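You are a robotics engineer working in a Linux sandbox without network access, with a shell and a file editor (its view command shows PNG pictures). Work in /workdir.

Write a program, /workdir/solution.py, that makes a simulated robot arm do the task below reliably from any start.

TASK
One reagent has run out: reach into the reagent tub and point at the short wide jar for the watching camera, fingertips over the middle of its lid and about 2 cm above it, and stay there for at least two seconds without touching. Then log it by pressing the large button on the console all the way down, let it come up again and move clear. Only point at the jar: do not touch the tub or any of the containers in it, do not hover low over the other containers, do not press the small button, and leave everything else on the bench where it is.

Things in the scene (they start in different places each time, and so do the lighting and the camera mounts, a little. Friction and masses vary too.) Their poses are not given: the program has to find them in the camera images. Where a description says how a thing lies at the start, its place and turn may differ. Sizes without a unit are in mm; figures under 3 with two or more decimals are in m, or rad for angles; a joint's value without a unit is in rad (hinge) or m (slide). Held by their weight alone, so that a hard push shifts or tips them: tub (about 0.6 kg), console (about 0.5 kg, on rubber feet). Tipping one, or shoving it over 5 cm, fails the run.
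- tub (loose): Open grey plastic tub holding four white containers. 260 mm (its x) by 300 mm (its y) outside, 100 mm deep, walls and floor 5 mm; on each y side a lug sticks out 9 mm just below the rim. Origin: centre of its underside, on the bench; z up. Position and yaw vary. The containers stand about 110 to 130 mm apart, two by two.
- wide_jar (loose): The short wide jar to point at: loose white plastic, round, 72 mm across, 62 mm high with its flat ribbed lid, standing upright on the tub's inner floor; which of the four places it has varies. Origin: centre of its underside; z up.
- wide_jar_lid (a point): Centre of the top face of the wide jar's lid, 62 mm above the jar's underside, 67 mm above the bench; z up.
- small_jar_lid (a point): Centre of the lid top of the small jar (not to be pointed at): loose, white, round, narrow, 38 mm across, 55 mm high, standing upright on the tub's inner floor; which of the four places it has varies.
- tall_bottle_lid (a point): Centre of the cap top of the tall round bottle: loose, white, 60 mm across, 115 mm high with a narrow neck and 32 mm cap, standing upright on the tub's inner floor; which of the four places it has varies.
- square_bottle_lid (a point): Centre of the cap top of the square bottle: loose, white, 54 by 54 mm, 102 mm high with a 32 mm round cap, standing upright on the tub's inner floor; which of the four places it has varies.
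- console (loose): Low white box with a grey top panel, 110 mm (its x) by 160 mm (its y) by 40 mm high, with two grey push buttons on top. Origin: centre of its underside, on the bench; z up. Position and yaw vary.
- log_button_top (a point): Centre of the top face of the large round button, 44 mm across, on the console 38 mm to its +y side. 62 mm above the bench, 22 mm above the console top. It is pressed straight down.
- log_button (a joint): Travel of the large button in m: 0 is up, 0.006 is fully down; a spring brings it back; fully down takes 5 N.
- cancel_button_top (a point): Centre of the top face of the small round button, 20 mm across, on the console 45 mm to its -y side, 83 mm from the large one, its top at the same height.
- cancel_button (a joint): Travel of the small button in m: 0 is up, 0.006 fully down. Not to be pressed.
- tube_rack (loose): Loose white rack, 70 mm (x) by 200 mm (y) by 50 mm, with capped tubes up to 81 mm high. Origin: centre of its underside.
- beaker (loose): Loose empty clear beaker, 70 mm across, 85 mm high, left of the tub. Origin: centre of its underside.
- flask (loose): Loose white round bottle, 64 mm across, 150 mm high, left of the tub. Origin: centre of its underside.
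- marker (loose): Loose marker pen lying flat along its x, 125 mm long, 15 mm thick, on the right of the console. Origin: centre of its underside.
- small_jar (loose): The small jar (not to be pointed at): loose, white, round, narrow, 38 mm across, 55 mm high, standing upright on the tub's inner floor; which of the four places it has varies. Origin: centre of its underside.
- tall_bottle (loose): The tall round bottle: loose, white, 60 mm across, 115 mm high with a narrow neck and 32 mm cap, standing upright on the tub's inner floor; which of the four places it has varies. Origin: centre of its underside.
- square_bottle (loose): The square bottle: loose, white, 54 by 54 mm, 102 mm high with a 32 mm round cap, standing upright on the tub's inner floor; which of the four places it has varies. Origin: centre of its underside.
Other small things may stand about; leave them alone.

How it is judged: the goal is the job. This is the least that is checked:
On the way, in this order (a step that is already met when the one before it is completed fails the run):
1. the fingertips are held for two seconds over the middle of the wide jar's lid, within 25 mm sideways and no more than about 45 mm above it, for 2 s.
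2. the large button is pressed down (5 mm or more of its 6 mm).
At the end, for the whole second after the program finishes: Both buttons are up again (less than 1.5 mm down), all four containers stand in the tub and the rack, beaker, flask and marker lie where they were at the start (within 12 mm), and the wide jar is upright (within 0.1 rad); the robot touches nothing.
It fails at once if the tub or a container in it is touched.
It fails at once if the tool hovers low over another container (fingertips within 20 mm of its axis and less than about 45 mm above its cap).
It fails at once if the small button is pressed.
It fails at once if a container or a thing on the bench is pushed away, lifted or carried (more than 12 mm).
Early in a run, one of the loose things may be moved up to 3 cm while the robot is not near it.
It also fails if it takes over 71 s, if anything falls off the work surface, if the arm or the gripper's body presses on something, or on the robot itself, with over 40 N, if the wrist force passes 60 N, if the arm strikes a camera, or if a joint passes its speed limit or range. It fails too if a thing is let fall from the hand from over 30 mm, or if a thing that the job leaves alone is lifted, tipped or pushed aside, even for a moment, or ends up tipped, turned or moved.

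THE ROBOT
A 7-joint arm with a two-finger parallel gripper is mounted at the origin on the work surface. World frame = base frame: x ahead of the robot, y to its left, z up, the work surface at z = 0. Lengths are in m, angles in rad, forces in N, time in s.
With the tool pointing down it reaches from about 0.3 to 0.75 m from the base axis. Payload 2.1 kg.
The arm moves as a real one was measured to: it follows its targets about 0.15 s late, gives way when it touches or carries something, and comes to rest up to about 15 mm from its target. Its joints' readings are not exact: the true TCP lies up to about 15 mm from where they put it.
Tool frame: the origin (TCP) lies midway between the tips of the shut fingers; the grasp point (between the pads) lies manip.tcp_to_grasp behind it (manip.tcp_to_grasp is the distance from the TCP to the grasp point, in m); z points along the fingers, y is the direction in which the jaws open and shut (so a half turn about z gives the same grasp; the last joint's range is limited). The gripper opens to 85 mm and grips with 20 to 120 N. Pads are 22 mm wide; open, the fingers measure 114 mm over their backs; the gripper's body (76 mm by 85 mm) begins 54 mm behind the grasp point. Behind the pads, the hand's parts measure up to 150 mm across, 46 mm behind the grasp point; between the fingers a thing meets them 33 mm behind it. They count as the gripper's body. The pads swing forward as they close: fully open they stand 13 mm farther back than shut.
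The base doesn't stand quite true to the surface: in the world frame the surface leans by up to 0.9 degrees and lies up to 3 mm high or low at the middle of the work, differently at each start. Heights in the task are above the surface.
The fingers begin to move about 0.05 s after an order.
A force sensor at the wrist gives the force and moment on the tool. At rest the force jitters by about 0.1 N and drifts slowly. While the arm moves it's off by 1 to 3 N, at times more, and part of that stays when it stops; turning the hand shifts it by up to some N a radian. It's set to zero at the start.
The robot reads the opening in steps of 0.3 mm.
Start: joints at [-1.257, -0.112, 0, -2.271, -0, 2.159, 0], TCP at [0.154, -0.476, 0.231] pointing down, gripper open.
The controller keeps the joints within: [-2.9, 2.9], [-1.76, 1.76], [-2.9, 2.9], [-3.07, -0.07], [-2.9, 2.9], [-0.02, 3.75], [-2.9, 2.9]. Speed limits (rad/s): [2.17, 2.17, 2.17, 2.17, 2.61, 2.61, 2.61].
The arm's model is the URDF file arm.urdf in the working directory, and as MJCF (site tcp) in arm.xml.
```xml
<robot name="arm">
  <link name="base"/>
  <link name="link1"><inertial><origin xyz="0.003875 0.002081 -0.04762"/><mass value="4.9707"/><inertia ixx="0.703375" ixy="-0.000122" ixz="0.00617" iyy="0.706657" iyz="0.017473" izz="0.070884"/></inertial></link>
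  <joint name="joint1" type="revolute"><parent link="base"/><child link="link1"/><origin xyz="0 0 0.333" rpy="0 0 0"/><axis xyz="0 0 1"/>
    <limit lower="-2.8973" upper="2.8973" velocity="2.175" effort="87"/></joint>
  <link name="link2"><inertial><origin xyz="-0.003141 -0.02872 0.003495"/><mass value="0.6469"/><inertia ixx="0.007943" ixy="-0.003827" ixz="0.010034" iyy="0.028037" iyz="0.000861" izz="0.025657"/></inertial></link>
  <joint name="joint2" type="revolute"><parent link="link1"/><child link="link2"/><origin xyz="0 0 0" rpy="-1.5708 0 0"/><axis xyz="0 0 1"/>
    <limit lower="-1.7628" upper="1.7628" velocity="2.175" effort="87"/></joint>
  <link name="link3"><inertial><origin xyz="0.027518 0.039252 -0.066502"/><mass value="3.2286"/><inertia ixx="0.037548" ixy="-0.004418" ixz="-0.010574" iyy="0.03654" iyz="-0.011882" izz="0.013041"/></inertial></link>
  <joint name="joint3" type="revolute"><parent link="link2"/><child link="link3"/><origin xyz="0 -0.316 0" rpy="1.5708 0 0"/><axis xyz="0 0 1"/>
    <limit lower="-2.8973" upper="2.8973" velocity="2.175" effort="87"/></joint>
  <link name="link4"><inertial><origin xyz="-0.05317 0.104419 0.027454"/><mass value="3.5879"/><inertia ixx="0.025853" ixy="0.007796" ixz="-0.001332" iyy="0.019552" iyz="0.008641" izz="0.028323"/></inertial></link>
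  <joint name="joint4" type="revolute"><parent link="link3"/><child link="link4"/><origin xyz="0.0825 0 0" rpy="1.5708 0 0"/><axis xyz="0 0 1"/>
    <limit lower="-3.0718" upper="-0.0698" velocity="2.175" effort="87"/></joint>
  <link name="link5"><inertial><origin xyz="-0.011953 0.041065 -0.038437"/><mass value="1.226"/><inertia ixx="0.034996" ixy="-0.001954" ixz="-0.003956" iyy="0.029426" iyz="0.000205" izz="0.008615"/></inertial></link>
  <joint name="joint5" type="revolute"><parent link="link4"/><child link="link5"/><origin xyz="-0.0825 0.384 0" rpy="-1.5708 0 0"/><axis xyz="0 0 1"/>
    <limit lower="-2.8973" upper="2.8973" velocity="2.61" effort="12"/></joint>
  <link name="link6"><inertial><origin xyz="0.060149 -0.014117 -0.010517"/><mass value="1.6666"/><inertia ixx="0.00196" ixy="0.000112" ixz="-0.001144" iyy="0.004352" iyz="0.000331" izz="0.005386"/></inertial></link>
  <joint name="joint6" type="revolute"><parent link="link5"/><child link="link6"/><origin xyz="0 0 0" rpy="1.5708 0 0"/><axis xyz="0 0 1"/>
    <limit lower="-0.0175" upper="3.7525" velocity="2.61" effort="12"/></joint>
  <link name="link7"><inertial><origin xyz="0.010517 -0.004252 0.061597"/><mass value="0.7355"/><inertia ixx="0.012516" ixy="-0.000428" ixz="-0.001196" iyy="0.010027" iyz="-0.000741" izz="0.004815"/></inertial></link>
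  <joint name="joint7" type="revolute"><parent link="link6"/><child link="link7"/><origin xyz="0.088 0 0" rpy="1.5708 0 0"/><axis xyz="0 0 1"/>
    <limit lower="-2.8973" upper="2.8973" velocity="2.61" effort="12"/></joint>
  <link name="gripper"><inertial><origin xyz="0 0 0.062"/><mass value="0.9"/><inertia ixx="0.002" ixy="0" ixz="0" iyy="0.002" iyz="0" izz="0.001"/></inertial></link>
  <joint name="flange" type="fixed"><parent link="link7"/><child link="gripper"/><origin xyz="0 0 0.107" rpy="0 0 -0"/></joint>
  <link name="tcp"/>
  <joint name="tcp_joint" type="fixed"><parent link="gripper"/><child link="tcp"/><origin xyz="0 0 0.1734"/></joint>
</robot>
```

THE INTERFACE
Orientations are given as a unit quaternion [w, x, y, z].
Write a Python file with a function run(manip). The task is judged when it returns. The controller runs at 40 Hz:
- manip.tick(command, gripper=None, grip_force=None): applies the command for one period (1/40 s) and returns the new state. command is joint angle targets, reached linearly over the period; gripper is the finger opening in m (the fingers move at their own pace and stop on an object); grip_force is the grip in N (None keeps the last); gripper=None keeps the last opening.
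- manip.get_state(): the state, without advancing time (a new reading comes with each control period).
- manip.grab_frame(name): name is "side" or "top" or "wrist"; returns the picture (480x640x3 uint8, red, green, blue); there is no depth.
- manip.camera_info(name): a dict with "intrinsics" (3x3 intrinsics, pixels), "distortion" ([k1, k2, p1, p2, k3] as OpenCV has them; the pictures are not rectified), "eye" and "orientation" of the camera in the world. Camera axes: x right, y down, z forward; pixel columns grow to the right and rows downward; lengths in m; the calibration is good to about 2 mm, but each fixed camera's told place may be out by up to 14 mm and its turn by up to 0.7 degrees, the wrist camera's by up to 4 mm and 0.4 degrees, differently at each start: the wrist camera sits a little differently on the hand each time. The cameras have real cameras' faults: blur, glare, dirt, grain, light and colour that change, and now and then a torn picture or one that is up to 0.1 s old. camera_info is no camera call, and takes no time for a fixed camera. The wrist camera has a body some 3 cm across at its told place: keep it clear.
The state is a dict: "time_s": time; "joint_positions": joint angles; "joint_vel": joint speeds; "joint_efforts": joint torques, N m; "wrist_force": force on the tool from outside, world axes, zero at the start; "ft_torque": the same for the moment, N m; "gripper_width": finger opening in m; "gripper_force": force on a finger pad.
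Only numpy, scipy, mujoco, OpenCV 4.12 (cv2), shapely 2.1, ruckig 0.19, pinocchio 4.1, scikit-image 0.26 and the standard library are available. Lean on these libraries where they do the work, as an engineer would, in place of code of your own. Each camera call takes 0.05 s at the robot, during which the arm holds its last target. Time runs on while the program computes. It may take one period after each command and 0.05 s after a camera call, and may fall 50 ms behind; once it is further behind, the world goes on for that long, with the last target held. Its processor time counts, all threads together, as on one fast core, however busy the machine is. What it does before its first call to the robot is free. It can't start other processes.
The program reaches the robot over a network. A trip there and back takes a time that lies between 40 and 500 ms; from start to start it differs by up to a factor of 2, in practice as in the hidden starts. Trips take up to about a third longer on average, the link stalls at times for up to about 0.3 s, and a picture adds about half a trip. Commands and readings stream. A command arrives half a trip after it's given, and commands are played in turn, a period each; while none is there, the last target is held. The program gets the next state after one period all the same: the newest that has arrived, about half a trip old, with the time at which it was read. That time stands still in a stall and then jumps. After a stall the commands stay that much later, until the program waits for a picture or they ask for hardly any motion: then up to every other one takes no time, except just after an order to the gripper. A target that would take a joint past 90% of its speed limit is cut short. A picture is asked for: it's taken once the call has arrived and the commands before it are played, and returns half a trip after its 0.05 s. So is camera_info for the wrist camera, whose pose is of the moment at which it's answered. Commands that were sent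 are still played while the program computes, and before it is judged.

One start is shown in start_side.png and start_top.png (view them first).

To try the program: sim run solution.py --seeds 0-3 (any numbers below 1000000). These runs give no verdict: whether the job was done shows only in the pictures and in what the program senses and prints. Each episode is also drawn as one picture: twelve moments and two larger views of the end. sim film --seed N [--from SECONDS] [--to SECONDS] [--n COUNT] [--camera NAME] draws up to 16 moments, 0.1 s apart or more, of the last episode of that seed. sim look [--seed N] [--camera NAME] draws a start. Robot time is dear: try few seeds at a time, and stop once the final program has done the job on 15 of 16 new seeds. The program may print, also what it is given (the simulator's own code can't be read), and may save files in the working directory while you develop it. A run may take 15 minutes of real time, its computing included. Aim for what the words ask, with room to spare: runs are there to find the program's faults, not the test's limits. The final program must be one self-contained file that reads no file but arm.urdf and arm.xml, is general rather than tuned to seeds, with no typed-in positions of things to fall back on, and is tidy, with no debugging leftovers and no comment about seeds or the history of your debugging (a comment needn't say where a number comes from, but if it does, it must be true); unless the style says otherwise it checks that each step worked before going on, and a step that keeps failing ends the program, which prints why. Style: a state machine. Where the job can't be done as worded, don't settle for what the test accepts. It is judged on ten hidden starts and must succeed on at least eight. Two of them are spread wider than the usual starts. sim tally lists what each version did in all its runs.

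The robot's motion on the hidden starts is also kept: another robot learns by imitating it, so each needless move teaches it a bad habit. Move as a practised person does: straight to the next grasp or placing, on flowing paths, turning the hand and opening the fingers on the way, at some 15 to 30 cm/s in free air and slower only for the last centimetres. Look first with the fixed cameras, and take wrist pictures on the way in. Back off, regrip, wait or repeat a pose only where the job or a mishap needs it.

View /workdir/start_side.png

View /workdir/start_top.png

```bash
cd /workdir; ls -la; cat arm.xml; sim --help; nproc; python -V; pip list 2>/dev/null
```

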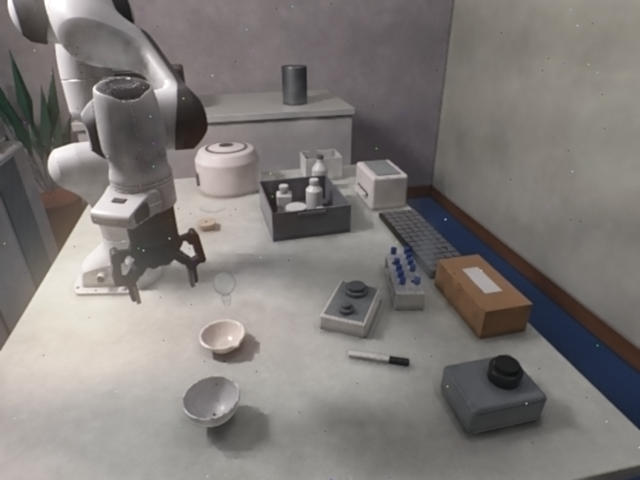

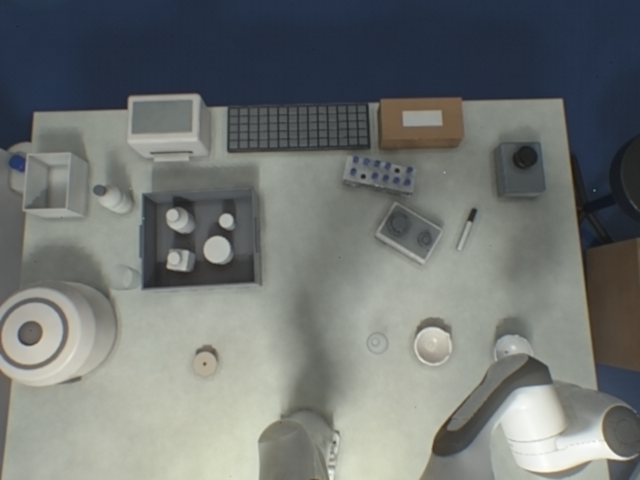

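```text
total 660
drwxr-xr-x  3 agent agent   4096 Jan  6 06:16 .
drwxr-xr-x 23 root  root    4096 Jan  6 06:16 ..
-rw-r--r--  1 agent agent   3563 Jan  1  1970 arm.urdf
-rw-r--r--  1 agent agent   2535 Jan  1  1970 arm.xml
drwxr-xr-x  2 agent agent   4096 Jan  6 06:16 pics
-rw-r--r--  1 agent agent 335359 Jan  1  1970 start_side.png
-rw-r--r--  1 agent agent 315649 Jan  1  1970 start_top.png
<mujoco model="arm">
  <compiler angle="radian" eulerseq="XYZ"/>
  <worldbody>
    <body name="link1" pos="0 0 0.333" euler="0 0 0">
      <joint name="joint1" axis="0 0 1" range="-2.8973 2.8973" armature="0.135"/>
      <inertial pos="0.003875 0.002081 -0.04762" mass="4.9707" fullinertia="0.703375 0.706657 0.070884 -0.000122 0.00617 0.017473"/>
      <body name="link2" pos="0 0 0" euler="-1.5708 0 0">
        <joint name="joint2" axis="0 0 1" range="-1.7628 1.7628" armature="0.271"/>
        <inertial pos="-0.003141 -0.02872 0.003495" mass="0.6469" fullinertia="0.007943 0.028037 0.025657 -0.003827 0.010034 0.000861"/>
        <body name="link3" pos="0 -0.316 0" euler="1.5708 0 0">
          <joint name="joint3" axis="0 0 1" range="-2.8973 2.8973" armature="0.0984"/>
          <inertial pos="0.027518 0.039252 -0.066502" mass="3.2286" fullinertia="0.037548 0.03654 0.013041 -0.004418 -0.010574 -0.011882"/>
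          <body name="link4" pos="0.0825 0 0" euler="1.5708 0 0">
            <joint name="joint4" axis="0 0 1" range="-3.0718 -0.0698" armature="0.0771"/>
            <inertial pos="-0.05317 0.104419 0.027454" mass="3.5879" fullinertia="0.025853 0.019552 0.028323 0.007796 -0.001332 0.008641"/>
            <body name="link5" pos="-0.0825 0.384 0" euler="-1.5708 0 0">
              <joint name="joint5" axis="0 0 1" range="-2.8973 2.8973" armature="0.0378"/>
              <inertial pos="-0.011953 0.041065 -0.038437" mass="1.226" fullinertia="0.034996 0.029426 0.008615 -0.001954 -0.003956 0.000205"/>
              <body name="link6" pos="0 0 0" euler="1.5708 0 0">
                <joint name="joint6" axis="0 0 1" range="-0.0175 3.7525" armature="0.0402"/>
                <inertial pos="0.060149 -0.014117 -0.010517" mass="1.6666" fullinertia="0.00196 0.004352 0.005386 0.000112 -0.001144 0.000331"/>
                <body name="link7" pos="0.088 0 0" euler="1.5708 0 0">
                  <joint name="joint7" axis="0 0 1" range="-2.8973 2.8973" armature="0.0228"/>
                  <inertial pos="0.010517 -0.004252 0.061597" mass="0.7355" fullinertia="0.012516 0.010027 0.004815 -0.000428 -0.001196 -0.000741"/>
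                  <body name="gripper" pos="0 0 0.107" euler="0 0 -0">
                    <inertial pos="0 0 0.062" mass="0.9" diaginertia="0.002 0.002 0.001"/>
                    <site name="tcp" pos="0 0 0.1734"/>
                  </body>
                </body>
              </body>
            </body>
          </body>
        </body>
      </body>
    </body>
  </worldbody>
</mujoco>usage: sim [-h] {run,look,film,tally} ...

positional arguments:
  {run,look,film,tally}

options:
  -h, --help            show this help message and exit
4
Python 3.13.15
```

```bash
cd /workdir; for c in run look film tally; do sim $c --help; done; ls pics; for s in 0 1 2 3 4 5; do sim look --seed $s --camera top; done; sim look --seed 0 --camera wrist
```

```text
usage: sim run [-h] [--seeds SEEDS] [--film] program

positional arguments:
  program

options:
  -h, --help     show this help message and exit
  --seeds SEEDS
  --film
usage: sim look [-h] [--seed SEED] [--camera CAMERA]

options:
  -h, --help       show this help message and exit
  --seed SEED
  --camera CAMERA
usage: sim film [-h] [--seed SEED] [--from START] [--to STOP] [--n N]
                [--camera CAMERA]

options:
  -h, --help       show this help message and exit
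  --seed SEED
  --from START
  --to STOP
  --n N
  --camera CAMERA
usage: sim tally [-h] [program]

positional arguments:
  program

options:
  -h, --help  show this help message and exit
picture: /workdir/pics/look_1.png
picture: /workdir/pics/look_2.png
picture: /workdir/pics/look_3.png
picture: /workdir/pics/look_4.png
picture: /workdir/pics/look_5.png
picture: /workdir/pics/look_6.png
picture: /workdir/pics/look_7.png
```

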